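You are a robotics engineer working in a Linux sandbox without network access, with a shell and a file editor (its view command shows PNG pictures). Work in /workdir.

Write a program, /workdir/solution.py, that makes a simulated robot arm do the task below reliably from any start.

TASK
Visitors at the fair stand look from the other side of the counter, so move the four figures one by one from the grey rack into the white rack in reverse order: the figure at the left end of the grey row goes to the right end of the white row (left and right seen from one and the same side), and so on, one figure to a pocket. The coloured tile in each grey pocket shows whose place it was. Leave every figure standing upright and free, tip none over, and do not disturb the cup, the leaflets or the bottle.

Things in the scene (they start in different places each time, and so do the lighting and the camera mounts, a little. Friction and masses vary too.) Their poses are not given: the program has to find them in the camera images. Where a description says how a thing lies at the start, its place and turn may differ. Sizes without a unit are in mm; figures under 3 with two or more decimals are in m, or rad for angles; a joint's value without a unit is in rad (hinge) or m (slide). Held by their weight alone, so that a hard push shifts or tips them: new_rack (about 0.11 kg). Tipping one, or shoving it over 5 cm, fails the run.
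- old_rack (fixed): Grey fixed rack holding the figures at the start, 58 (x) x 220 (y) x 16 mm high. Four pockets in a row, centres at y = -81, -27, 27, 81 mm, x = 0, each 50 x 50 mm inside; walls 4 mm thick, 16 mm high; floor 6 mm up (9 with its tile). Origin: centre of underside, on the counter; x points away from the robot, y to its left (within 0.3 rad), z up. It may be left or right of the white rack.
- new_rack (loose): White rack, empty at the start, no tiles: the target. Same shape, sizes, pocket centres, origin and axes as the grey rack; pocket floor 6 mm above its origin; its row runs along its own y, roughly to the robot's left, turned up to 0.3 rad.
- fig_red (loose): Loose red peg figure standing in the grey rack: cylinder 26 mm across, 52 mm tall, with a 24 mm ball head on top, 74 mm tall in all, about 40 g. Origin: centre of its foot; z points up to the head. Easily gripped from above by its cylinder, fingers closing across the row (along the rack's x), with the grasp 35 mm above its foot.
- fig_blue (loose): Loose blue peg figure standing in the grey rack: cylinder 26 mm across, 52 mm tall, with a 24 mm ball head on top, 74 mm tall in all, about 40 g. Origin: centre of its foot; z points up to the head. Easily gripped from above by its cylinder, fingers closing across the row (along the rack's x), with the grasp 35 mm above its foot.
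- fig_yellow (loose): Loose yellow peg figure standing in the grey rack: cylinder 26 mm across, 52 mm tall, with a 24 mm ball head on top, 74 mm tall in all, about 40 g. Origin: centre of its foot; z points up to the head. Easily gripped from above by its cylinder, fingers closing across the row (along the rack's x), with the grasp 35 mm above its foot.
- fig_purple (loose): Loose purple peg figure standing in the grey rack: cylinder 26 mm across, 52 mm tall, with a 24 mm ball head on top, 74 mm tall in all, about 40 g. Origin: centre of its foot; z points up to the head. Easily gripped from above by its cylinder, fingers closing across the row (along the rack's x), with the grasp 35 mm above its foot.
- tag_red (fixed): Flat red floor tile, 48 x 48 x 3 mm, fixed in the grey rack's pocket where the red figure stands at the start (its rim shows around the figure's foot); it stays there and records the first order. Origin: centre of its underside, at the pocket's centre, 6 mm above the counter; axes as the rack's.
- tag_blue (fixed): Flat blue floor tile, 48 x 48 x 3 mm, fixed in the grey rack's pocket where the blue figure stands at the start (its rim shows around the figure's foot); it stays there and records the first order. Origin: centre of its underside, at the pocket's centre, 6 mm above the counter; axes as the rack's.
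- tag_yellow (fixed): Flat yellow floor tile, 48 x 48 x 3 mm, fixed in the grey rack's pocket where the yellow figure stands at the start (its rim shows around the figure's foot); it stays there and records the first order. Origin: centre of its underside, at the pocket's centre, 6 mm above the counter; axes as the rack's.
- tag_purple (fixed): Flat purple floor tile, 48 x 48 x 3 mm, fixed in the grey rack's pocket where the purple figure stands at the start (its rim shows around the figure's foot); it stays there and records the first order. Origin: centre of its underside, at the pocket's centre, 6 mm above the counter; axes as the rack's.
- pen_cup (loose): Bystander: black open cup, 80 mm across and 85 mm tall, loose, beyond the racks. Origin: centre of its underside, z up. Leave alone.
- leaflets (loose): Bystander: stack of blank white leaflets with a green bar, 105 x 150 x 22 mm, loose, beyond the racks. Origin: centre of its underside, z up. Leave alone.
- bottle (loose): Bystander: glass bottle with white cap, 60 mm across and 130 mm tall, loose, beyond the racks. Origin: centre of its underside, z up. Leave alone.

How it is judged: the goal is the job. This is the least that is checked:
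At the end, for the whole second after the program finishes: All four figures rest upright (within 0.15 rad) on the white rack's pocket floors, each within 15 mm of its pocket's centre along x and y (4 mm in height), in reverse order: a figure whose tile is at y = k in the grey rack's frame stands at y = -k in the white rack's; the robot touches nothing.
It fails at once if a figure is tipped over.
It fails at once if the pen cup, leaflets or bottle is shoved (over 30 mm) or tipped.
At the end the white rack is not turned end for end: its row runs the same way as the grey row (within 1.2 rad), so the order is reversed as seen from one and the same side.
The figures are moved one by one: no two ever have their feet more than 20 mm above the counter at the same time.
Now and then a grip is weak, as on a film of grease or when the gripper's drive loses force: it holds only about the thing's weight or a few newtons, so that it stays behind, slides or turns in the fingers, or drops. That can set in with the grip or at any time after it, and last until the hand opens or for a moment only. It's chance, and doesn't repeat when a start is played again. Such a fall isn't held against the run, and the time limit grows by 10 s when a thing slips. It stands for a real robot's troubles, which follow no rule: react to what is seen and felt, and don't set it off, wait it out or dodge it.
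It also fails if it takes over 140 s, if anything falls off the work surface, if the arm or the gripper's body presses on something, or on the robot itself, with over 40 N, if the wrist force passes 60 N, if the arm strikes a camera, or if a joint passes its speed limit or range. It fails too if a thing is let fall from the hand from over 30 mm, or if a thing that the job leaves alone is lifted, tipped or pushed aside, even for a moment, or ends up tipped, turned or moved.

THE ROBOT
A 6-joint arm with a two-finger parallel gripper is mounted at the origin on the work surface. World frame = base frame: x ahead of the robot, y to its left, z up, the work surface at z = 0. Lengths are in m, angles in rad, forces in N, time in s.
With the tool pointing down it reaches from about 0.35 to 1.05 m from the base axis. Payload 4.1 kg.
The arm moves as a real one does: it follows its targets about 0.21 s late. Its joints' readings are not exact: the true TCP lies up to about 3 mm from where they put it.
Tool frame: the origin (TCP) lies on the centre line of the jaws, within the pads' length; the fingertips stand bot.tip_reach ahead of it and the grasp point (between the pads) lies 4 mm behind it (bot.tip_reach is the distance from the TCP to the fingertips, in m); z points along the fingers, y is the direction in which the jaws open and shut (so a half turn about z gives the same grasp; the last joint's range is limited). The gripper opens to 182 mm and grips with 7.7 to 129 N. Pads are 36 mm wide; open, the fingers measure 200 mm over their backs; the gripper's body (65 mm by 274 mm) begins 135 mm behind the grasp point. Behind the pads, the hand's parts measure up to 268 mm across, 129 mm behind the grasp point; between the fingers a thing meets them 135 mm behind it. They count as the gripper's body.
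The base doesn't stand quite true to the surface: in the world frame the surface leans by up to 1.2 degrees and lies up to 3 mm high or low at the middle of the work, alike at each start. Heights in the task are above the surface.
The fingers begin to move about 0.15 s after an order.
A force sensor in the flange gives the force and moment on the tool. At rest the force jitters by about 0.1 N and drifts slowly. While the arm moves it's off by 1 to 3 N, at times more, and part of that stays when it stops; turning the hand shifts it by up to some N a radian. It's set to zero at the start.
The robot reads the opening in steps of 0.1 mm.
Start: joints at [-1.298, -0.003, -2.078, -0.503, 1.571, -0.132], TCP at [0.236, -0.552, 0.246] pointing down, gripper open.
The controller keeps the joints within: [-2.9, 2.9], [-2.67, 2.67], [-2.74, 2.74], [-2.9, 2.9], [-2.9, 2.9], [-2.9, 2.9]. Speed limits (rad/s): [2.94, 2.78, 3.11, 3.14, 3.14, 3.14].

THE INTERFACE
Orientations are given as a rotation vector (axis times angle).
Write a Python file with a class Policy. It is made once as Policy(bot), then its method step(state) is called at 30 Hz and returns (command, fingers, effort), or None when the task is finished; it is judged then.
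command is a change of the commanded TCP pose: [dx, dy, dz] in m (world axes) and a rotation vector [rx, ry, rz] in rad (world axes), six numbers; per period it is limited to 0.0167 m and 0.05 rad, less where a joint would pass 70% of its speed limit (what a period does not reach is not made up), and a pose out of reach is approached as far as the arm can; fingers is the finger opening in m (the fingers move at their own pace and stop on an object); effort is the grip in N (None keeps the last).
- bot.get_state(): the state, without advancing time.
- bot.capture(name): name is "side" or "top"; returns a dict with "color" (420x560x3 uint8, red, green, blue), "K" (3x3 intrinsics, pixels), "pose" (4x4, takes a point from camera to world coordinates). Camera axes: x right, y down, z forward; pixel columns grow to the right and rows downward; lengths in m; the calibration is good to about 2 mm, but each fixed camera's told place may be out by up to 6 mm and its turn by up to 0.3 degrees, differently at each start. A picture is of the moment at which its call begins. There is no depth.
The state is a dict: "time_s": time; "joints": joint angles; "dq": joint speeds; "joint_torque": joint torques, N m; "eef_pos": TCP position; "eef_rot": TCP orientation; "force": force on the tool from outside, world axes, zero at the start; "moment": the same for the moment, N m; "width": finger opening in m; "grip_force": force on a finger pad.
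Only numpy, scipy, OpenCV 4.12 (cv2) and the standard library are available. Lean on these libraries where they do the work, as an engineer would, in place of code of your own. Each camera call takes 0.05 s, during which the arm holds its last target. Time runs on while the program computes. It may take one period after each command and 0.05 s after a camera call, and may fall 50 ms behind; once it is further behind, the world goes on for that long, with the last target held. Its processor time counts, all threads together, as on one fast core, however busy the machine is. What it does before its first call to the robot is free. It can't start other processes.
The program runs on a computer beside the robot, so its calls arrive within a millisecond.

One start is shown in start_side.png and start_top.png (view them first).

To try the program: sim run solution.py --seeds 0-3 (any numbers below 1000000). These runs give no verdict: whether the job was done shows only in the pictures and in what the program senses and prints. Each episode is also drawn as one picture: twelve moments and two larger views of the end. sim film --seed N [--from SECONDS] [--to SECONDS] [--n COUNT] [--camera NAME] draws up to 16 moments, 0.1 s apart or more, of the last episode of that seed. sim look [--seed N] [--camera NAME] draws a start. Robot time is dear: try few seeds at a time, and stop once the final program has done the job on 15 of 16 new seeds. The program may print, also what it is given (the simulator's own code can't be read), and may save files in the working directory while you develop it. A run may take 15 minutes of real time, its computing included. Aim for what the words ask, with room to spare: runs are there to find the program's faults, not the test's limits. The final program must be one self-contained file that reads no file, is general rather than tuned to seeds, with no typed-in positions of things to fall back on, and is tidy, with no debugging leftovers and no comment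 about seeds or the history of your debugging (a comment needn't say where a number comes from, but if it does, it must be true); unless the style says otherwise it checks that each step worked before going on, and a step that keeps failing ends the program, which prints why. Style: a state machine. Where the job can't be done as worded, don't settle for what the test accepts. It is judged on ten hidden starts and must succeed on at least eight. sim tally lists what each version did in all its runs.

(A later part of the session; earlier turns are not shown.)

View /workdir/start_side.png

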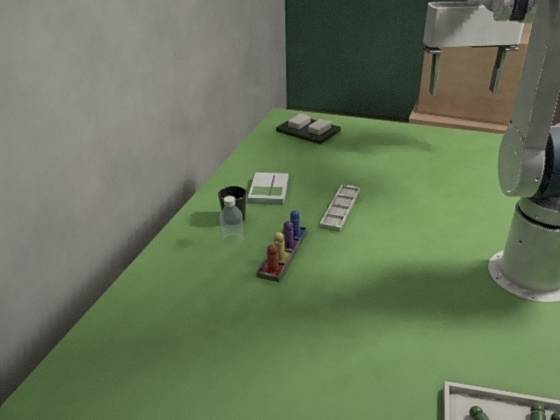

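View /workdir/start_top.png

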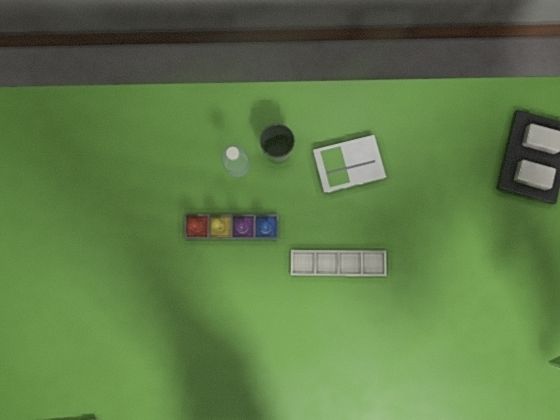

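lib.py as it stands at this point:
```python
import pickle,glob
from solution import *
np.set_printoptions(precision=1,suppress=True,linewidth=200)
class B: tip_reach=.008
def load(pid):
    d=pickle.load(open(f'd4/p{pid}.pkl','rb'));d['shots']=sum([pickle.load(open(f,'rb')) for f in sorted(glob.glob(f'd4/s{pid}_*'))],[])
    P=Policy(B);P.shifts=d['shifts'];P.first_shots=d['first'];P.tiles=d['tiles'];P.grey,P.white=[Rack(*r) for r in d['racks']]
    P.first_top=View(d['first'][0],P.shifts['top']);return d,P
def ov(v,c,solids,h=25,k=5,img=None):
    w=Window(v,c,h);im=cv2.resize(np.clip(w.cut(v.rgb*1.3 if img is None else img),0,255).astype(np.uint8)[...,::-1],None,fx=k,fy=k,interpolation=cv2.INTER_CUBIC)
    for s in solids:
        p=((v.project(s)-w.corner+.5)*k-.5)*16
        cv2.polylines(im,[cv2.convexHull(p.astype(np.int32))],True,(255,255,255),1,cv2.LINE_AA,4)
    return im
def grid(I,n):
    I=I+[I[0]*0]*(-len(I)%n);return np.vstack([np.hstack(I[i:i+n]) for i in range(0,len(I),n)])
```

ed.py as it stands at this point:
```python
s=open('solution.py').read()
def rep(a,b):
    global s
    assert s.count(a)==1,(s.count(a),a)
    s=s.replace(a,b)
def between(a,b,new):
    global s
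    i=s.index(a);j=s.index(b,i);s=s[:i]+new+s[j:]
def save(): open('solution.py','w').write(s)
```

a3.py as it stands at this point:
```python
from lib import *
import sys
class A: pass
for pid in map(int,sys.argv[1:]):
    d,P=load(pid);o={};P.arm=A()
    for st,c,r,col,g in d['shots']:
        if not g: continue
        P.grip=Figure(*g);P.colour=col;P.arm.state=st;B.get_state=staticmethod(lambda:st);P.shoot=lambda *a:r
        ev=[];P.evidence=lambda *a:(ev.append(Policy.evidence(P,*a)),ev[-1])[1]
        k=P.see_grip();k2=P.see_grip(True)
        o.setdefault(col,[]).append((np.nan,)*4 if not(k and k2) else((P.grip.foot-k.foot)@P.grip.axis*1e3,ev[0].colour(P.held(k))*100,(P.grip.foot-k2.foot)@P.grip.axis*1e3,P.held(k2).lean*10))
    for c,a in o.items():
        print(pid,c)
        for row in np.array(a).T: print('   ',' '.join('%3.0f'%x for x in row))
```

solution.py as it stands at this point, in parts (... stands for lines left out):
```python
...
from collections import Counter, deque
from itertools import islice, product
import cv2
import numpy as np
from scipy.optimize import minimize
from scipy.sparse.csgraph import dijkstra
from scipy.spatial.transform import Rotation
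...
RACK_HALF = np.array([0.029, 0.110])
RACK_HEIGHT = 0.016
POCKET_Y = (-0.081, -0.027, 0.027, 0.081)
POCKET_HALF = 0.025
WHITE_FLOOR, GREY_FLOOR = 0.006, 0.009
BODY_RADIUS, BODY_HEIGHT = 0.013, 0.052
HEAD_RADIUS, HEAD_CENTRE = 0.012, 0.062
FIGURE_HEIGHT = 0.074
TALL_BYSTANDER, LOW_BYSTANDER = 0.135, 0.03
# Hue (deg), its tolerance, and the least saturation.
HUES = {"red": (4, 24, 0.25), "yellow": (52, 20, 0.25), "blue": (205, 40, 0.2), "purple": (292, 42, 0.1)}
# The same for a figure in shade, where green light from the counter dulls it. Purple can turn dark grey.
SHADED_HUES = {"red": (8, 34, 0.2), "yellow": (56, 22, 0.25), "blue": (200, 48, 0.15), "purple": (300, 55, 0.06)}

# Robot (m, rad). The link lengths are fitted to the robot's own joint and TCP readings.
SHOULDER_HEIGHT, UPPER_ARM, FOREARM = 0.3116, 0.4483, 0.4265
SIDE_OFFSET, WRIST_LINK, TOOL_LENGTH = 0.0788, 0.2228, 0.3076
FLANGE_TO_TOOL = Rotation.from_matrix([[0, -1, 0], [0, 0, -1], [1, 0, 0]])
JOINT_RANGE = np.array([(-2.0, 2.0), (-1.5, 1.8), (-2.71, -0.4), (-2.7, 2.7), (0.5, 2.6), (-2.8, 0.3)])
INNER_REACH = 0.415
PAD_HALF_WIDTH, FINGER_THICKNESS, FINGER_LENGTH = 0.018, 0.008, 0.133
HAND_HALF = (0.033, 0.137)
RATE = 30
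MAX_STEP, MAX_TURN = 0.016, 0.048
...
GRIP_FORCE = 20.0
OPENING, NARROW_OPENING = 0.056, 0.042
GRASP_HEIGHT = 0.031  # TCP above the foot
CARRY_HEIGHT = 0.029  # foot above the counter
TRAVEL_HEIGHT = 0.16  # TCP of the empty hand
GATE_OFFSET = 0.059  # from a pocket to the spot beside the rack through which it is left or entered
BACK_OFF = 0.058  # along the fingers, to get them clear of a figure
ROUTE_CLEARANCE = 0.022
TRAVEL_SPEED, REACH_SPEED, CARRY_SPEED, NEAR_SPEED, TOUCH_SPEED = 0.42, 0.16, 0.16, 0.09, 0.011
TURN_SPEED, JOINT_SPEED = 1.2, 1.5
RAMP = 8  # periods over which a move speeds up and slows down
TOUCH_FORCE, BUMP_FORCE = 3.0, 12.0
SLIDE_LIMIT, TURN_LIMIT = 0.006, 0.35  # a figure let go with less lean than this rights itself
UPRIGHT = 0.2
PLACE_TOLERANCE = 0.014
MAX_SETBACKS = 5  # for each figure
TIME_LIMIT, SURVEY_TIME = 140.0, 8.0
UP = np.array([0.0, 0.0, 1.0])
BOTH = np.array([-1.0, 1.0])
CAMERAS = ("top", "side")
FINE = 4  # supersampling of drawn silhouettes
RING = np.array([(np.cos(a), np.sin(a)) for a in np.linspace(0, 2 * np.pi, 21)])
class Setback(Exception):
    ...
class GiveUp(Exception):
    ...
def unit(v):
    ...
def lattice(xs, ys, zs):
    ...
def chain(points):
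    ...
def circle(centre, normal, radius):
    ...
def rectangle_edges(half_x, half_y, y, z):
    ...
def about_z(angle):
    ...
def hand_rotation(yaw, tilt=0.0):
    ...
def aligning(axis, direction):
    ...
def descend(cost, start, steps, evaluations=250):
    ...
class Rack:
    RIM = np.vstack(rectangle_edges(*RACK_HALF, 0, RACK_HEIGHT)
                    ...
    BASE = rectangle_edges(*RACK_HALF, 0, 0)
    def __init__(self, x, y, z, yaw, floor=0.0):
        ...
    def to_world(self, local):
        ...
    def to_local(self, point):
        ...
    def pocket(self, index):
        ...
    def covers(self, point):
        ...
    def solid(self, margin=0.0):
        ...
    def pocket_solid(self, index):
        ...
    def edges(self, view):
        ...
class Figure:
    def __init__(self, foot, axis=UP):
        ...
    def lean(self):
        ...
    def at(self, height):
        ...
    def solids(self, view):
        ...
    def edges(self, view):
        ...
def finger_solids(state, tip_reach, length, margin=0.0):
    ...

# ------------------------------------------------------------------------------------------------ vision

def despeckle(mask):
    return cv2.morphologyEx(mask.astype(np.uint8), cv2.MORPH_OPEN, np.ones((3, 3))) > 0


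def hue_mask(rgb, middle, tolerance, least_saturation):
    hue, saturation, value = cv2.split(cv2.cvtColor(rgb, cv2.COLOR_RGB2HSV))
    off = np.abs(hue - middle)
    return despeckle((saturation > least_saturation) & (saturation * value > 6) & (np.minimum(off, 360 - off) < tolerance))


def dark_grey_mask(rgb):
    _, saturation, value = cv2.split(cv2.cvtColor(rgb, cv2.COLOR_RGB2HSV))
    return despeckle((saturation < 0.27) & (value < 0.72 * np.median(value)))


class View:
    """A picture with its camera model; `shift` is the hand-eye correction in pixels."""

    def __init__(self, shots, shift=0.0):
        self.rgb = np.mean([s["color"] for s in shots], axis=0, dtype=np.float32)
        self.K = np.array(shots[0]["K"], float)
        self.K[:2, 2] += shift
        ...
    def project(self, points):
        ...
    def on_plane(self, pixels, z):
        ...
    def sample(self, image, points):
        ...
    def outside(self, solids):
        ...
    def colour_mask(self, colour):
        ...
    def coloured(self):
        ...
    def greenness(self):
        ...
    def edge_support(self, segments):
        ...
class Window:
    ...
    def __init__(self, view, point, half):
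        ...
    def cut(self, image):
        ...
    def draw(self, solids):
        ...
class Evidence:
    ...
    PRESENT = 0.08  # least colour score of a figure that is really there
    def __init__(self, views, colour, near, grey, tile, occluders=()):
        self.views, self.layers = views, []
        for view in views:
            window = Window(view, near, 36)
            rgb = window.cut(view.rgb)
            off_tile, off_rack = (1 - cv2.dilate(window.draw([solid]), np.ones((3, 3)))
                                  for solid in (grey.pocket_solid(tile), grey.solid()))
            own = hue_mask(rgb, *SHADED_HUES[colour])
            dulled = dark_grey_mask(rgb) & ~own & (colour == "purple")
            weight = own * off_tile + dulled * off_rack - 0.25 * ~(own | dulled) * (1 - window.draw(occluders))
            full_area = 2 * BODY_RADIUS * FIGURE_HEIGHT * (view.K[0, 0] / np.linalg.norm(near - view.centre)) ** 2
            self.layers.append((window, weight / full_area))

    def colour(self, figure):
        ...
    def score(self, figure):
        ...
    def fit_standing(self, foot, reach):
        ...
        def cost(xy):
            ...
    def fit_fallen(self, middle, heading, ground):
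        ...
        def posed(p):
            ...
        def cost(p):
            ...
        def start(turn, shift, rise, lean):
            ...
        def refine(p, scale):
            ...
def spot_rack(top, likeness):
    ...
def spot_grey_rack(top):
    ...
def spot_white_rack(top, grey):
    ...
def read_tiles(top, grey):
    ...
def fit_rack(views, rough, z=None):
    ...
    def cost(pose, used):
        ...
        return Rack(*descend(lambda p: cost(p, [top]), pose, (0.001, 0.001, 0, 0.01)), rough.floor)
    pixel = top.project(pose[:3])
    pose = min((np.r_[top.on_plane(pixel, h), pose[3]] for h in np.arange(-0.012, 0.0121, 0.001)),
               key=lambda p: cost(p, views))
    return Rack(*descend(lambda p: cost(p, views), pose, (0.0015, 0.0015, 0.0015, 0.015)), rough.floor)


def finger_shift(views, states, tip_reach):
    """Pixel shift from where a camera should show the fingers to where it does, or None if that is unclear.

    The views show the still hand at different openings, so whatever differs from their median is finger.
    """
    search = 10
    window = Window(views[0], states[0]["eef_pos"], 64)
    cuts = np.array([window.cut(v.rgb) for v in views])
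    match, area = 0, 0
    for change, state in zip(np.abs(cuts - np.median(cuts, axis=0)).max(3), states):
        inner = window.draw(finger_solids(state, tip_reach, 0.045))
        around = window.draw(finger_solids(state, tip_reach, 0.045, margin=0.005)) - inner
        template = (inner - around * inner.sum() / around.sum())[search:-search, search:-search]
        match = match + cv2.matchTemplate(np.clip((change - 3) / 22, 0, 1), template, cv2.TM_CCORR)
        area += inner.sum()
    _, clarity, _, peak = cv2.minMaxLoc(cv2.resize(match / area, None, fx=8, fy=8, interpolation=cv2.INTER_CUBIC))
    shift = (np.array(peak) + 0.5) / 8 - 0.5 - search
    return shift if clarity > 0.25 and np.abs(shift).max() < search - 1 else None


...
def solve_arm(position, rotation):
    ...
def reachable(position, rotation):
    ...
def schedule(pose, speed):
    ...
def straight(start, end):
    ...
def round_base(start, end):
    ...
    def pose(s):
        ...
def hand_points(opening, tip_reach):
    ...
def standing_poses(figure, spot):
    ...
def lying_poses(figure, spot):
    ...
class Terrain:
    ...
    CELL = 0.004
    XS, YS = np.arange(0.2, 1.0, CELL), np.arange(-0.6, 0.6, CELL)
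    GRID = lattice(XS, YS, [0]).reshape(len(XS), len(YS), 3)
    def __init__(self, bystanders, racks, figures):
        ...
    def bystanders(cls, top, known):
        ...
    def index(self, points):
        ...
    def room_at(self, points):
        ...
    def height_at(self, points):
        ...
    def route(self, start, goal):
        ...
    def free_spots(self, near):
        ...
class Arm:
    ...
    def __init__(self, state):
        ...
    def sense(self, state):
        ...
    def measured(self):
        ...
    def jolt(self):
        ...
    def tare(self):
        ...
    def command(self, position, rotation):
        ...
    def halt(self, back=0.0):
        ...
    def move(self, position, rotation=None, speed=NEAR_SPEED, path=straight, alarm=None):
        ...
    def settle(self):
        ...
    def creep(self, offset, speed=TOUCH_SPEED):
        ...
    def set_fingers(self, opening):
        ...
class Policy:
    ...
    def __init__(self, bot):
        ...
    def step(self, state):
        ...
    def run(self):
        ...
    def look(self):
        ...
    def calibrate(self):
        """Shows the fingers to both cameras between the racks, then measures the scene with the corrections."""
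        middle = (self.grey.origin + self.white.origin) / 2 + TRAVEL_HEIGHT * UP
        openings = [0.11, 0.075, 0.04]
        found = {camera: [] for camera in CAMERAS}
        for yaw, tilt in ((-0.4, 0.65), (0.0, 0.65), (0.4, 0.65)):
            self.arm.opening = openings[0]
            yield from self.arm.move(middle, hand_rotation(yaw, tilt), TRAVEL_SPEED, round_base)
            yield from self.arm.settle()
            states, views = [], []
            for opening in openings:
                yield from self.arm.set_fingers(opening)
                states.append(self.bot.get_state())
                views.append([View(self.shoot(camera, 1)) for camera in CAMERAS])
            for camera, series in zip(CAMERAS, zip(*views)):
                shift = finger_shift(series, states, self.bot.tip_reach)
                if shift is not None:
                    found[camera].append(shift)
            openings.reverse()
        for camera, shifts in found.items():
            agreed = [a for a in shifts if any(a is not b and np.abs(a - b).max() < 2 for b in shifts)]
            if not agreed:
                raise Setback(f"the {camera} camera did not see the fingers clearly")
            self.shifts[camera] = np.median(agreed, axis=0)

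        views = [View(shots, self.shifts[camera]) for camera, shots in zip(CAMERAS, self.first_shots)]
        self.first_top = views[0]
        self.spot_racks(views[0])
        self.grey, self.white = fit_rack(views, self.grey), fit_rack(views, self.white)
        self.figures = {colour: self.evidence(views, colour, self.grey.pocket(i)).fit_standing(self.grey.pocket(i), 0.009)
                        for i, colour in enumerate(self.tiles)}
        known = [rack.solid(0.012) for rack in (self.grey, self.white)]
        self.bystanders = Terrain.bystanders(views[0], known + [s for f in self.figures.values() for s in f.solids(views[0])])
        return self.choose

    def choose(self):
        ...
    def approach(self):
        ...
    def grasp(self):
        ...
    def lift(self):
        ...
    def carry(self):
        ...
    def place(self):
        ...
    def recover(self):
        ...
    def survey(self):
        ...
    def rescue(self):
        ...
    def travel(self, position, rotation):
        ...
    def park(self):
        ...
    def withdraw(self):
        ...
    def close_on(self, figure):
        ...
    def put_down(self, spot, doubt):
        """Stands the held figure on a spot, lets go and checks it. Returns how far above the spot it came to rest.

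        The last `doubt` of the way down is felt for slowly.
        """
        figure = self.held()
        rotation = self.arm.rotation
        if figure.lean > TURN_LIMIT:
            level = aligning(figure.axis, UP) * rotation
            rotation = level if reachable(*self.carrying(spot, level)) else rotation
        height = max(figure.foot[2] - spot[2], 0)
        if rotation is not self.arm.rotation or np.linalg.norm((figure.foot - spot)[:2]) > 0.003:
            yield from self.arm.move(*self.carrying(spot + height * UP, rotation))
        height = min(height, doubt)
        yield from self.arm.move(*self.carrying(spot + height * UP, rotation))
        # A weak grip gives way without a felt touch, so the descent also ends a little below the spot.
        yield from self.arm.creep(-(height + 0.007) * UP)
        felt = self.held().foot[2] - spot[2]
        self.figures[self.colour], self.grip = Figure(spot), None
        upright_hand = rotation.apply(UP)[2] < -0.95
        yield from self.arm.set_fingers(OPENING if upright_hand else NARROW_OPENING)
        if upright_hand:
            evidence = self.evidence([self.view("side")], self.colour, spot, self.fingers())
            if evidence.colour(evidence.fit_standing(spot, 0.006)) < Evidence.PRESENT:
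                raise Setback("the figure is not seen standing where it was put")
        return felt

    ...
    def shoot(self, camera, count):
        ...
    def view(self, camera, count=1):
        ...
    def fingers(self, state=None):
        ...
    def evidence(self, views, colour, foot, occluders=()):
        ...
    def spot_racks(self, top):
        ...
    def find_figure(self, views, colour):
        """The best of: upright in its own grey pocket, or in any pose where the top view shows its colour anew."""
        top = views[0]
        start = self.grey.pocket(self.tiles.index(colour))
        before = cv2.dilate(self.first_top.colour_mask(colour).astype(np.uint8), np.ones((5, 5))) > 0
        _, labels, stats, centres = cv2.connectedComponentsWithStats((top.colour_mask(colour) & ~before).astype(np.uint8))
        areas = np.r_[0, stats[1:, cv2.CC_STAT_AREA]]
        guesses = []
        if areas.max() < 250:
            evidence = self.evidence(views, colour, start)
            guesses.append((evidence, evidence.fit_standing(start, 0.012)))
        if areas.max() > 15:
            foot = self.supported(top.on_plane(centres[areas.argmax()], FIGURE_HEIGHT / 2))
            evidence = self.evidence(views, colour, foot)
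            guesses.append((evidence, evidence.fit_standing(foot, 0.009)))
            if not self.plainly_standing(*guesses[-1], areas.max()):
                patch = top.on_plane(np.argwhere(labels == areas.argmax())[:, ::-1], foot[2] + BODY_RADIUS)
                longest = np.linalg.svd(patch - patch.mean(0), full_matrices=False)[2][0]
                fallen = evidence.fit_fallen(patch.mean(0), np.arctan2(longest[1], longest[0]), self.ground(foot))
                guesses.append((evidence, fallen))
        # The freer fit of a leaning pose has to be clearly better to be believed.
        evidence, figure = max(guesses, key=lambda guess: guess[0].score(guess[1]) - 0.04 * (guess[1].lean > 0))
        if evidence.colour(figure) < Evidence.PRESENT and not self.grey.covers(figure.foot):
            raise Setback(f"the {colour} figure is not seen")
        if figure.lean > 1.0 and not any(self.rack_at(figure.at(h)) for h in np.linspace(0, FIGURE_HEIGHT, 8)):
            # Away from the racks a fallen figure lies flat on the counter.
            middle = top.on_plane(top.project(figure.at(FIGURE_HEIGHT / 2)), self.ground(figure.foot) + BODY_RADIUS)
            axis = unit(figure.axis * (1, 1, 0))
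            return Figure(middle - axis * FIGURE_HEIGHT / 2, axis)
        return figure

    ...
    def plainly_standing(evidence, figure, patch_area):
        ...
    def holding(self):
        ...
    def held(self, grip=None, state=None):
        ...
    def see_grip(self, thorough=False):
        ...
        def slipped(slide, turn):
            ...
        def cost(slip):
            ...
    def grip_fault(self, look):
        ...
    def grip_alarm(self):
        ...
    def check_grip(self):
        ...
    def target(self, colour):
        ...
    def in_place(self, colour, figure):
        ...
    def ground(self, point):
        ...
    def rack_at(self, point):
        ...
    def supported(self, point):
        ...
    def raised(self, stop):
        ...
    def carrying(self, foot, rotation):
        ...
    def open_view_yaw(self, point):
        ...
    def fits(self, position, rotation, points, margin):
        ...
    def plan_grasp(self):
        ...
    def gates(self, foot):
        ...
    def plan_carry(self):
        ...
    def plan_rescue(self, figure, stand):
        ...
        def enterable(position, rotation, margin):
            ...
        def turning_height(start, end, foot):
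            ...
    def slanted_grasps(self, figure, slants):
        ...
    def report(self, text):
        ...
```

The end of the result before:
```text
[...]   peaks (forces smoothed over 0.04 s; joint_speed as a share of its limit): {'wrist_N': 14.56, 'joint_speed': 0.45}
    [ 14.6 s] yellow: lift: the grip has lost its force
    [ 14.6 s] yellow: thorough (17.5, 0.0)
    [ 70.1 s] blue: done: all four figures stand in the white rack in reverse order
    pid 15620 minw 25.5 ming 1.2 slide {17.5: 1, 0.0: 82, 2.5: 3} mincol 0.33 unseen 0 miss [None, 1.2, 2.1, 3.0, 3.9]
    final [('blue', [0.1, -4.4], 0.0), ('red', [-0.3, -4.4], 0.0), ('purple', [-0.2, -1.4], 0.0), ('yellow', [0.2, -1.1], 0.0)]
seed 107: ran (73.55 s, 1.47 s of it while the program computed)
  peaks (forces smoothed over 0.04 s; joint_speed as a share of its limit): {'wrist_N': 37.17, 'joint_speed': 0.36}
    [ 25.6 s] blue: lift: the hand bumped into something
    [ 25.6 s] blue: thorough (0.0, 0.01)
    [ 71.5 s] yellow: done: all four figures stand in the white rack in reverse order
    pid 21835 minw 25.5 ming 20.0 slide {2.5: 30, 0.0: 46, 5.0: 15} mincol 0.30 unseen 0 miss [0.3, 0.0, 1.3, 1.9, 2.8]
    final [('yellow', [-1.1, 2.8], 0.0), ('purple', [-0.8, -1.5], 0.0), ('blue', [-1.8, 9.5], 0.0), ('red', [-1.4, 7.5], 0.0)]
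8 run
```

```bash
cd /workdir; python3 - <<'E'
from lib import *
d,P=load(21835)
for st,p,c,g,j in d['log'][::2]:
    if 24<st['time_s']<26.5: print(round(st['time_s'],2),st['eef_pos']*1e3,(st['eef_pos']-p)*1e3,st['force'],round(st['width']*1e3,1),round(st['grip_force'],1),round(j,1))
I=[]
for pid in(21835,14534):
    d,P=load(pid);V=[View(f,P.shifts[c]) for f,c in zip(d['first'],CAMERAS)]
    F=[P.evidence(V,c,P.grey.pocket(i)).fit_standing(P.grey.pocket(i),.009) for i,c in enumerate(P.tiles)]
    print(P.tiles,P.grey.origin*1e3,P.white.origin*1e3,*[(f.foot-P.grey.pocket(i))@P.grey.axes*1e3 for i,f in enumerate(F)])
    I+=[ov(v,P.grey.origin+.02*UP,sum([f.solids(v) for f in F],[P.grey.solid()]),55,5) for v in V]
    top=View([s for s in d['shots'] if s[1]=='top'][-1][2],P.shifts['top'])
    I+=[ov(top,P.white.origin+.02*UP,sum([Figure(P.target(c)).solids(top) for c in P.tiles],[P.white.solid()]),55,5)]
cv2.imwrite('v.png',grid(I,3));I=[]
for st,c,r,col,g in [s for s in d['shots'] if s[4]][::4]:
    v=View(r,P.shifts[c]);f=P.held(Figure(*g),st);I.append(ov(v,f.at(.035),f.solids(v),22))
cv2.imwrite('v2.png',grid(I,8))
E
```

View /workdir/v.png

View /workdir/v2.png

```text
24.03 [ 429.6 -185.8   41.4] [ 0.6 -0.7  1.9] [-0.3  3.4  0.3] 56.0 0.0 0.9
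24.1 [ 429.7 -185.8   41.4] [ 0.7 -0.8  1.8] [-0.6  3.3  0.4] 56.0 0.0 1.6
24.17 [ 429.7 -185.8   41.3] [ 0.7 -0.8  1.7] [-0.5  3.3  0.3] 56.0 0.0 1.3
24.23 [ 429.6 -185.8   41.1] [ 0.6 -0.7  1.5] [-0.8  3.5  0.4] 56.0 0.0 0.6
24.3 [ 429.5 -185.7   40.9] [ 0.5 -0.7  1.3] [-0.8  3.5  0.3] 56.0 0.0 0.3
24.37 [ 429.4 -185.7   40.7] [ 0.4 -0.6  1.2] [-0.6  3.6  0. ] 55.2 0.0 0.5
24.43 [ 429.3 -185.6   40.6] [ 0.3 -0.6  1. ] [-0.6  3.5  0. ] 50.9 0.0 0.4
24.5 [ 429.3 -185.6   40.5] [ 0.3 -0.5  0.9] [-0.8  3.5 -0. ] 45.4 0.0 0.6
24.57 [ 429.2 -185.6   40.4] [ 0.2 -0.5  0.9] [-0.6  3.3  0. ] 39.4 0.1 0.4
24.63 [ 429.2 -185.6   40.4] [ 0.2 -0.5  0.8] [-0.5  3.4 -0.1] 33.4 0.1 0.5
24.7 [ 429.2 -185.6   40.4] [ 0.2 -0.5  0.8] [-1.6  3.   0.4] 25.5 20.6 1.6
24.77 [ 429.2 -185.6   40.4] [ 0.2 -0.5  0.8] [-1.   3.5  0.9] 25.5 20.0 0.8
24.83 [ 429.2 -185.6   40.4] [ 0.2 -0.5  0.8] [-0.9  3.5  1.2] 25.5 20.0 1.4
24.9 [ 429.2 -185.6   40.4] [ 0.2 -0.5  0.8] [-1.   3.6  1.1] 25.5 20.0 1.3
24.97 [ 429.2 -185.6   40.4] [ 0.2 -0.5  0.4] [-1.   3.4  1.7] 25.5 20.0 0.0
25.03 [ 429.2 -185.6   40.4] [ 0.2 -0.4 -1.4] [-1.2  3.7  1.6] 25.5 20.0 0.3
25.1 [ 429.2 -185.6   40.4] [ 0.2 -0.4 -4.8] [-1.2  3.8  1.6] 25.5 20.0 0.4
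25.17 [ 429.2 -185.5   40.4] [ 0.2 -0.3 -9.6] [-1.1  3.7 -1.4] 25.5 20.0 3.1
25.23 [ 428.7 -185.2   41. ] [ -0.4   0.2 -13.8] [ 1.1  3.4 -3. ] 25.5 20.0 5.2
25.3 [ 428.1 -184.1   43.1] [-0.2  0.6  1.3] [ 9.6  4.4 -5. ] 25.5 20.1 12.7
25.37 [ 428.6 -184.5   46.3] [0.3 0.2 4.5] [-0.6  3.5  0. ] 25.5 20.0 1.5
25.43 [ 428.7 -184.6   46.6] [0.5 0.1 4.8] [0.1 3.5 0.3] 25.5 20.0 1.7
25.5 [ 428.3 -184.3   45.6] [0.  0.4 3.8] [3.6 4.2 0.9] 25.5 20.0 3.8
25.57 [ 428.  -183.8   44.3] [-0.3  0.9  2.5] [9.5 4.7 2.9] 25.5 20.1 8.8
25.68 [ 428.  -183.5   43.1] [-0.5  1.5  0.8] [9.7 4.6 3.2] 25.5 20.1 7.6
25.75 [ 428.  -183.5   42.9] [-0.7  1.7  0.1] [10.   4.3  3. ] 25.5 20.1 10.5
25.82 [ 428.  -183.4   42.9] [-0.9  2.  -0.4] [10.   4.3  2.3] 25.5 20.1 10.3
25.88 [ 428.  -183.4   42.9] [-1.1  2.2 -1. ] [10.2  4.9  2.4] 25.5 20.1 1.2
25.95 [ 428.  -183.6   42.9] [-1.1  2.  -0.6] [10.4  5.9  2.6] 25.5 20.1 0.9
26.02 [ 428.  -183.7   42.9] [-1.2  1.9  0.1] [10.6  6.2  2.4] 25.5 20.1 0.8
26.08 [ 428.  -183.8   42.9] [-1.2  1.9  0.9] [11.1  6.4  2.5] 25.5 20.1 0.5
26.15 [ 428.  -183.8   42.9] [-1.2  1.9  1.6] [11.   6.5  2.5] 25.5 20.1 0.7
26.22 [ 428.  -183.8   42.9] [-1.2  1.9  2.3] [11.1  6.5  2.4] 25.5 20.1 0.6
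26.28 [ 427.9 -183.7   42.6] [-1.3  1.9  2.7] [14.4  5.   5.3] 25.5 20.1 4.8
26.35 [ 428.  -183.8   42.1] [-1.2  1.8  3. ] [12.1  5.7  4.4] 25.5 20.1 2.4
26.42 [ 428.  -183.8   41.5] [-1.1  1.8  3.1] [11.9  5.4  4.6] 25.5 20.1 2.5
26.48 [ 428.1 -183.9   40.8] [-1.1  1.7  3.1] [11.7  5.2  4.1] 25.5 20.1 2.1
['yellow', 'purple', 'blue', 'red'] [ 442.3 -201.2   -0.4] [415.4  83.5   0.4] [-3.1 -3.8  0. ] [-4.  -4.2  0. ] [-11.   -9.2   0. ] [  4.7 -12.    0. ]
['red', 'blue', 'purple', 'yellow'] [ 398.8 -220.8    0.2] [469.1 134.1   3.2] [-4.1 -1.   0. ] [ 9.5 -2.4  0. ] [ 7.6 -9.3  0. ] [-1.4 -3.7  0. ]
```

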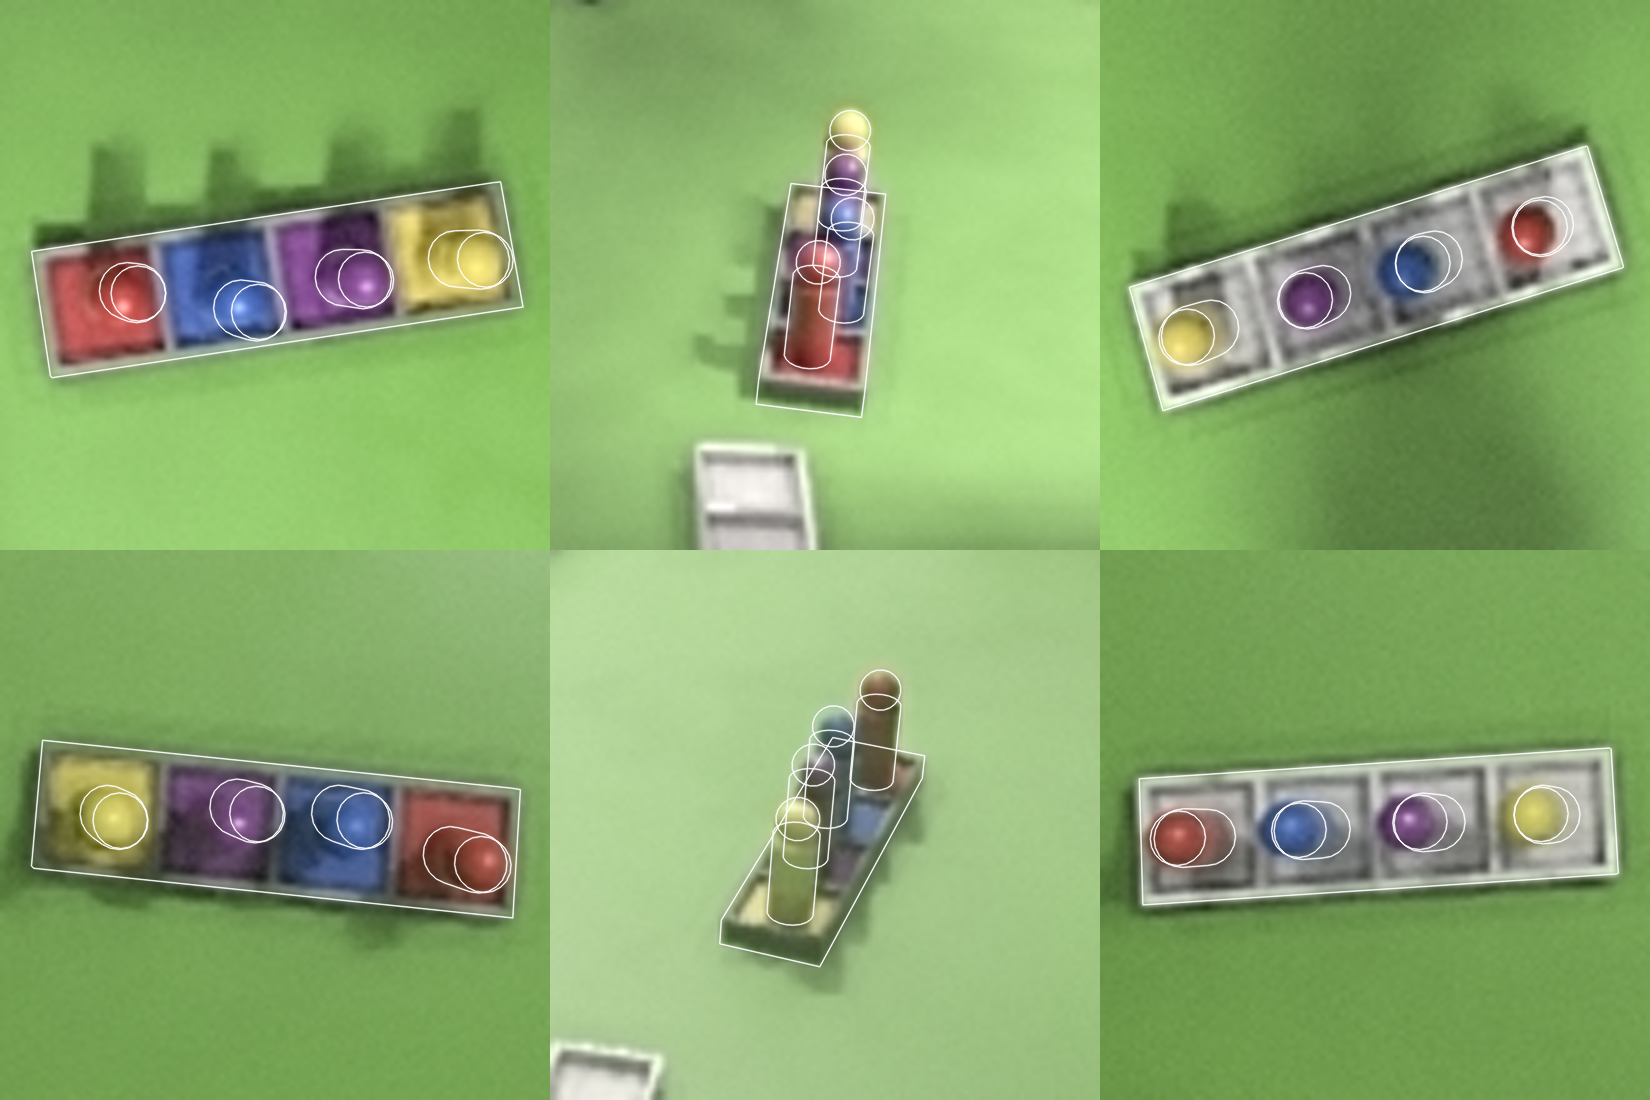

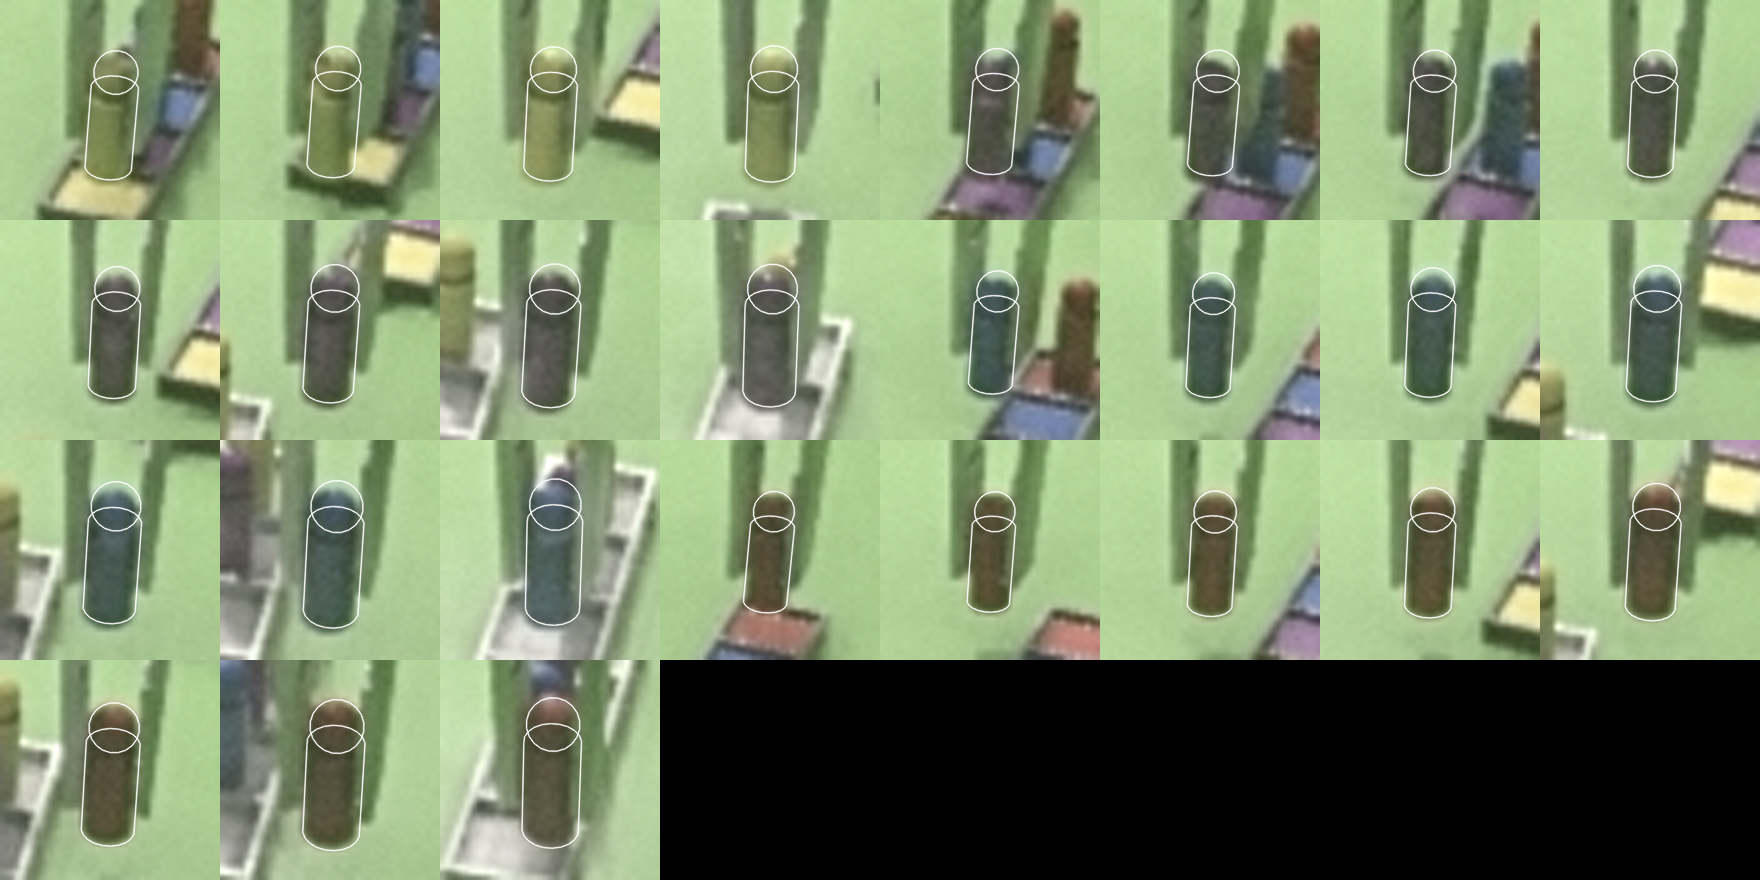

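```bash
cd /workdir; cat > t8.py <<'E'
from lib import *
rows=[];names=None
def fit(V,foot,prior,vis=None,wt=(1,1)):
    def cost(xy):
        f=Figure((*xy,foot[2]));s=0
        for v,w in zip(V,wt):
            if w==0: continue
            e=f.edges(v)
            if vis is not None and v is V[1]:
                e=e[v.sample(vis,e.mean(1)[None])[0]>.5]
            s+=w*v.edge_support(e)
        return -s/sum(wt)+prior*np.sum((xy-foot[:2])**2)/.005**2
    sp=np.arange(-.008,.0081,.002)
    return descend(cost,min((foot[:2]+(a,b) for a in sp for b in sp),key=cost),(.001,.001),30)
for pid in (10876,10877,29608,29606,26799,2228,6478,8385,14533,14538,14536,4201,5462,15620,21835,29607,14534):
    d,P=load(pid);V=[View(f,P.shifts[c]) for f,c in zip(d['first'],CAMERAS)]
    S=[s for s in d['shots'] if s[1]=='top'][-1];top=View(S[2],P.shifts['top'])
    g=fit_rack(V,spot_grey_rack(V[0]));w=fit_rack(V,spot_white_rack(V[0],g));P.grey,P.white=g,w
    for i,c in enumerate(P.tiles):
        H=[l for l in d['log'] if l[2]==c and l[3]]
        if np.diff([l[0]['time_s'] for l in H]).max()>1: continue
        fin=np.r_[fit([top,None],P.target(c),0,wt=(1,0)),0]
        a=(H[0][0]['eef_pos']-g.pocket(i))@g.axes;b=(fin-H[-1][0]['eef_pos'])@w.axes
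        true=a[1]+b[1];p=g.pocket(i)
        vis=V[1].outside(sum([Figure(g.pocket(k)).solids(V[1]) for k in range(i+1,4)],[])).astype(np.float32)
        est=[fit(V,p,0),fit(V,p,.01),fit(V,p,.02),fit(V,p,.01,vis),fit(V,p,.01,None,(1,0)),fit(V,p,.01,vis,(0,1))]
        est=[(np.r_[e,0]-p)@g.axes for e in est]
        rows.append([np.sign(g.origin[1]),true,a[1]]+[e[1] for e in est]+[est[3][0],est[1][0]])
R=np.array(rows);R[:,1:]*=1e3
for s in(1,-1):
    r=R[R[:,0]==s];e=r[:,2:-2]-r[:,1:2];print(s,len(r),'true',r[:,1].mean().round(1),r[:,1].std().round(1),'\n mean',e.mean(0),'\n std',e.std(0),'\n max',np.abs(e).max(0))
print(np.abs(R[:,-2:]).max(0),np.abs(R[:,-1]-R[:,-2]).max())
E
python3 t8.py
```

```text
1 30 true -1.3 3.5 
 mean [1.8 2.6 1.9 1.5 2.  2.8 1.7] 
 std [2.4 3.2 2.5 2.5 2.5 3.8 2.6] 
 max [ 6.  12.3  6.7  7.5  7.1  8.4  6.9]
-1 32 true -1.2 2.8 
 mean [-4.2 -3.7 -1.7 -1.2 -1.7 -3.3 -0.5] 
 std [2.5 2.2 2.3 2.3 2.2 2.3 2.9] 
 max [8.4 7.9 6.  6.3 6.  8.5 6.3]
[6.2 6.3] 1.3029632360358159
```

```bash
cd /workdir; python3 - <<'E'
from ed import *
between('# The same for a figure in shade','\n# Robot (m','''# In shade, green light from the counter dulls the figures (purple to plain dark grey). Hue (deg), its tolerance,
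# the range of saturation, and the greatest brightness compared with the surroundings.
DULLED = {"red": (15, 42, (0.2, 1), 0.8), "yellow": (58, 26, (0.25, 1), np.inf),
          "blue": (195, 55, (0.12, 1), 0.8), "purple": (0, 181, (0, 0.27), 0.72)}
''')
between('def hue_mask(','class View:','''def hue_mask(rgb, middle, tolerance, saturations, brightest=np.inf):
    hue, saturation, value = cv2.split(cv2.cvtColor(rgb, cv2.COLOR_RGB2HSV))
    off = np.abs(hue - middle)
    mask = (np.minimum(off, 360 - off) < tolerance) & (saturation >= saturations[0]) & (saturation <= saturations[1])
    return despeckle(mask & (value > 12) & (value < brightest * (np.median(value) + 1)))


''')
between('# Hue (deg), its tolerance, and the least','# In shade','''# Hue (deg), its tolerance, and the range of saturation.
HUES = {"red": (4, 24, (0.25, 1)), "yellow": (52, 20, (0.25, 1)), "blue": (205, 40, (0.2, 1)), "purple": (292, 42, (0.1, 1))}
''')
rep('''            own = hue_mask(rgb, *SHADED_HUES[colour])
            dulled = dark_grey_mask(rgb) & ~own & (colour == "purple")
''','''            own = hue_mask(rgb, *HUES[colour])
            dulled = hue_mask(rgb, *DULLED[colour]) & ~own
''')
rep('''def finger_shift(''','''def fit_on_tile(views, foot):
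    """An upright figure near `foot` by its edges alone, as its colour merges with the tile's."""
    def cost(offset):
        figure = Figure(foot + (*offset, 0))
        return 0.02 * (np.linalg.norm(offset) / 0.005) ** 2 - np.mean([v.edge_support(figure.edges(v)) for v in views])

    span = np.linspace(-0.008, 0.008, 9)
    return Figure(foot + (*descend(cost, min(product(span, span), key=cost), (0.001, 0.001), 30), 0))


def finger_shift(''')
between('        self.figures = {colour: self.evidence(views, colour, self.grey.pocket','        known = [rack','''        self.figures = {colour: fit_on_tile(views, self.grey.pocket(i)) for i, colour in enumerate(self.tiles)}
''')
rep('''            evidence = self.evidence(views, colour, start)
            guesses.append((evidence, evidence.fit_standing(start, 0.012)))
''','''            guesses.append((self.evidence(views, colour, start), fit_on_tile(views, start)))
''')
rep('''        if upright_hand:
''','''        if upright_hand and not self.grey.covers(spot):
''')
rep('''        """Stands the held figure on a spot, lets go and checks it. Returns how far above the spot it came to rest.

        The last `doubt` of the way down is felt for slowly.
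''','''        """Stands the held figure on a spot and lets go. Returns how far above the spot it came to rest.

        The last `doubt` of the way down is felt for slowly. Where the side camera cannot check the result
        (on a tile, or behind a slanted hand), the grasp or the survey that follows does.
''')
save()
E
sed -i 's/k=P.see_grip();k2=P.see_grip(True)/k=k2=P.see_grip()/; s/for row in np.array(a).T:/for row in np.array(a).T[:2]:/' a3.py; python3 a3.py 14534 10878 10877 29608 | cut -c1-150
cat > t9.py <<'E'
from lib import *
import re
for f in sorted(glob.glob('d4/p*')):
    pid=int(f[4:-4]);d,P=load(pid);S=d['shots'];P.figures={c:Figure(P.grey.pocket(i)) for i,c in enumerate(P.tiles)}
    for i,s in enumerate(S):
        if s[1]=='top':
            V=[View(S[i+k][2],P.shifts[c]) for k,c in enumerate(CAMERAS)];o=''
            for c in P.tiles:
                try: g=P.find_figure(V,c);o+=' %s%.2f'%('F' if g.lean>0 else 'G' if P.grey.covers(g.foot) else 'W' if P.in_place(c,g) else 'S',P.evidence(V,c,g.foot).colour(g))
                except Setback: o+=' LOST'
            print(pid,round(s[0]['time_s']),o,end=' | ')
    print()
E
python3 t9.py
```

```text
14534 yellow
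      0   3   3   3   5   0   5   0   5   3   0   3   3   5   0   3
     14  13  18  20  16  16  15  48  80  82  78  79  78  78  81  76
14534 purple
      5   5   8   8   8   2   2   5   2   5   5   5   5   2   5   5   5   2   5   2   2   2   2   2   5   2   5   5   2
     22  23  43  55  57  28  30  52  60  72  57  60  58  56  49  40  59  71  54  52  59  72  72  76  76  79  82  85  88
14534 blue
      5   5   5   5   5   5   5   5   5   5 nan nan   5   2 nan   5   5   2   5   5   2   2   5   2   2   2   2   2
     23  21  17  47  34  47  11  25  37  15 nan nan  26  18 nan  14  33  34  42  41  35  39  32  33  47  24  36  55
14534 red
      3   2   2   2   2   2   2   2   0   2   2   0   2   0   0   0   2   0   0   0   0   0   0   0   0   0   0   0   0   0   0   0   0
     44  39  37  34  27  37  21  35  37  31  45  39  21  26  13  32  28  33  20  28  30  35  31  36  30  36  27  28  17  31  36  34  38
10878 yellow
      0   0   0   0   0   0   0   0   0   0   0   0   0   0   0   0   0   0   0   0   0   0   0   0   0   0   0   0
     27  33  40  52  67  66  63  59  59  67  65  66  66  68  67  76  80  78  81  83  89  88  85  88  89  83  82  84
10878 red
      0   0   0   0   0   0   0   0   0   0   0   0   0   0   0   0   0   0   0   0   0   0   0   0   0   0
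     26  28  28  32  46  51  48  48  52  56  53  57  59  59  58  60  65  58  68  67  67  69  65  73  75  80
10878 purple
      5   3   5   5   3   5   5   5   5   3   5   3   5   5   3   3   5   3   3   5   5   5   5   5   5
     17  19  35  46  48  43  56  61  78  74  75  77  76  75  79  74  74  75  74  75  78  74  80  86  83
10878 blue
      0   0   0   0   0   0   0   0   0   0   0   0   0   0   0   0   0   0   0
     35  36  42  37  53  53  53  58  61  57  61  69  58  59  59  61  67  65  64
10877 yellow
      0   2   0   0   5   5   0   5   2   5   2   0   2   2   5   2   2   2   2
     64  65  63  61  82  87  88  83  70  53  53  74  78  77  74  77  75  74  65
10877 purple
      3   0   0   3   0   0   3   0   0   0   0   0   0   0   0   0   0   0   0   0   0   0   3
     36  25  36  29  40  33  42  35  37  29  13  30  41  59  57  56  50  47  54  58  52  52  52
10877 blue
      3   3   0   0   0   3   3   3   0   3   0   0   0   3   3   3   3   3   3   3   3   3   3   3   3   3
     56  56  57  60  64  69  65  57  53  34  40  55  55  60  51  60  56  57  55  50  49  54  49  54  52  54
10877 red
      3   3   3   3   3   3   3   3   3   3   3   0   3   3   3   3   3   3   3   3   3   3   3   3   3   3   3   3   3
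     69  73  74  78  86  79  86  86  67  51  55  67  63  64  69  67  71  71  68  67  66  59  59  57  57  58  53  57  53
29608 purple
    nan nan nan nan   3   3   0   3   0   3   0   3 nan   0   0   0   0   0   0   0   0   0   0
    nan nan nan nan  14  55  41  49  40  45  58  13 nan  27  50  58  54  67  60  63  70  73  70
29608 yellow
      0   0   0   0   0   0   0   0   0   0   0   0   0   0   0   0   0   0   0   0   0   0   0   0   3
     44  50  51  53  76  84  85  81  85  79  81  81  49  45  66  75  74  70  68  69  67  65  65  63  60
29608 blue
    nan   0 nan   0   0   0   0   0   0   0   0   0   0   0 nan   0   0   0   0   0   0   0   0   0   0   0   0   0   0
    nan  10 nan   9  27  21  18  16  21  19  29  12  22  27 nan  12  12  37  36  41  39  37  35  38  33  34  43  41  36
29608 red
      3   3   3   3   0   3   3   0   0   0   0   0   0   0   0   0   0   0   0   0   0   0   0   0   0   0   0   0   0   0   0   0
     58  59  62  58  58  71  61  60  58  60  53  49  59  55  61  52  30  33  54  57  59  57  57  56  55  53  48  49  53  54  56  52
10875 20  G0.12 G0.22 G0.14 G0.15 | 10875 20  G0.11 G0.22 G0.14 G0.16 | 10875 21  G0.12 G0.23 G0.15 G0.15 | 10875 21  G0.11 G0.23 G0.14 G0.15 | 10875 22  G0.12 G0.23 G0.14 G0.16 | 
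10876 71  W0.58 W0.56 W0.56 W0.57 | 
10877 67  W0.57 W0.48 W0.48 W0.47 | 
10878 35  G0.18 G0.11 G0.15 W0.59 | 10878 67  G0.18 W0.56 W0.25 W0.33 | 10878 85  W0.55 W0.25 W0.23 W0.34 | 
1327 23  G0.06 G0.17 G0.14 F0.80 | 1327 37  G0.06 G0.17 G0.14 F0.75 | 1327 54  G0.06 G0.17 G0.13 S0.56 | 
1329 22  G0.18 G0.12 G0.16 F0.68 | 1329 39  G0.18 G0.11 G0.16 F0.71 | 1329 55  G0.18 G0.11 G0.16 S0.46 | 
1332 21  G0.08 G0.26 G0.19 F0.15 | 1332 31  G0.09 G0.26 G0.19 F0.12 | 1332 32  G0.10 G0.25 G0.19 F0.12 | 1332 50  G0.09 G0.26 G0.19 S0.53 | 
1333 23  G0.20 G0.17 G0.14 F0.66 | 1333 38  G0.20 G0.17 G0.14 F0.58 | 1333 54  G0.20 G0.17 G0.14 S0.36 | 
14391 23  G0.18 G0.09 G0.18 F0.78 | 14391 38  G0.18 G0.09 G0.18 S0.48 | 
14392 21  G0.15 G0.11 G0.19 F0.64 | 14392 37  G0.15 G0.11 G0.19 S0.34 | 
14393 22  G0.13 G0.19 G0.14 F0.82 | 14393 38  G0.15 G0.19 G0.14 S0.62 | 
14533 72  W0.57 W0.30 W0.27 W0.23 | 
14534 35  G0.13 G-0.00 G0.03 W0.49 | 14534 81  G0.14 W0.39 W0.54 W0.30 | 14534 103  W0.51 W0.20 W0.54 W0.31 | 
14536 66  W0.56 W0.22 W0.20 W0.23 | 
14538 71  W0.55 W0.43 W0.45 W0.46 | 
15620 70  W0.50 W0.53 W0.43 W0.58 | 
21835 71  W0.53 W0.33 W0.18 W0.25 | 
2228 66  W0.53 W0.55 W0.58 W0.50 | 
26799 70  W0.57 W0.48 W0.52 W0.48 | 
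27232 43  G0.15 G0.17 S0.44 W0.68 | 27232 72  G0.16 S0.46 W0.55 W0.34 | 27232 105  W0.57 W0.21 W0.18 W0.34 | 
27233 40  G0.16 G0.15 S0.48 W0.56 | 27233 70  G0.21 S0.46 W0.56 W0.20 | 27233 101  W0.55 W0.27 W0.21 W0.30 | 
27235 42  G0.17 G0.27 W0.50 W0.51 | 27235 87  W0.57 W0.56 W0.46 W0.52 | 
27236 37  G0.09 G0.22 S0.46 W0.61 | 27236 65  G0.15 S0.50 W0.54 W0.33 | 27236 93  W0.55 W0.18 W0.20 W0.33 | 
29606 69  W0.52 W0.49 W0.54 W0.47 | 
29607 71  W0.51 W0.21 W0.20 W0.23 | 
29608 73  W0.67 W0.44 W0.56 W0.42 | 
29610 72  W0.58 W0.28 W0.28 W0.28 | 
4201 75  W0.63 W0.50 W0.46 W0.39 | 
5462 68  W0.58 W0.42 W0.41 W0.31 | 
6478 74  W0.59 W0.33 W0.24 W0.45 | 
8385 68  W0.56 W0.50 W0.36 W0.43 |
```

```bash
cd /workdir; sed -i 's/"blue": (195, 55, (0.12, 1), 0.8)/"blue": (187, 63, (0.12, 1), 0.8)/' solution.py; cat > t10.py <<'E'
from lib import *
class A: pass
I=[];n=0;low=0
for f in sorted(glob.glob('d4/p*')):
    pid=int(f[4:-4]);d,P=load(pid);P.arm=A()
    for st,c,r,col,g in d['shots']:
        if not g: continue
        P.grip=Figure(*g);P.colour=col;P.arm.state=st;B.get_state=staticmethod(lambda:st);P.shoot=lambda *a:r
        ev=[];P.evidence=lambda *a:(ev.append(Policy.evidence(P,*a)),ev[-1])[1]
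        Evidence.PRESENT=-9;k=P.see_grip();s=(P.grip.foot-k.foot)@P.grip.axis*1e3;cs=ev[0].colour(P.held(k));n+=1;low+=cs<.08
        if s>9 or (cs<.08 and (s>6 or st['grip_force']<10)) or (cs<.03):
            v=ev[0].views[0];im=ov(v,P.held().at(.025),P.held(k).solids(v),24,4).copy()
            cv2.putText(im,'%d %.0f %.2f %.0fN'%(pid,s,cs,st['grip_force']),(2,14),0,.45,(0,0,255),1);I.append(im)
print(n,low,len(I));cv2.imwrite('v.png',grid(I,9))
E
python3 t10.py
```

View /workdir/v.png

```text
2498 12 25
```

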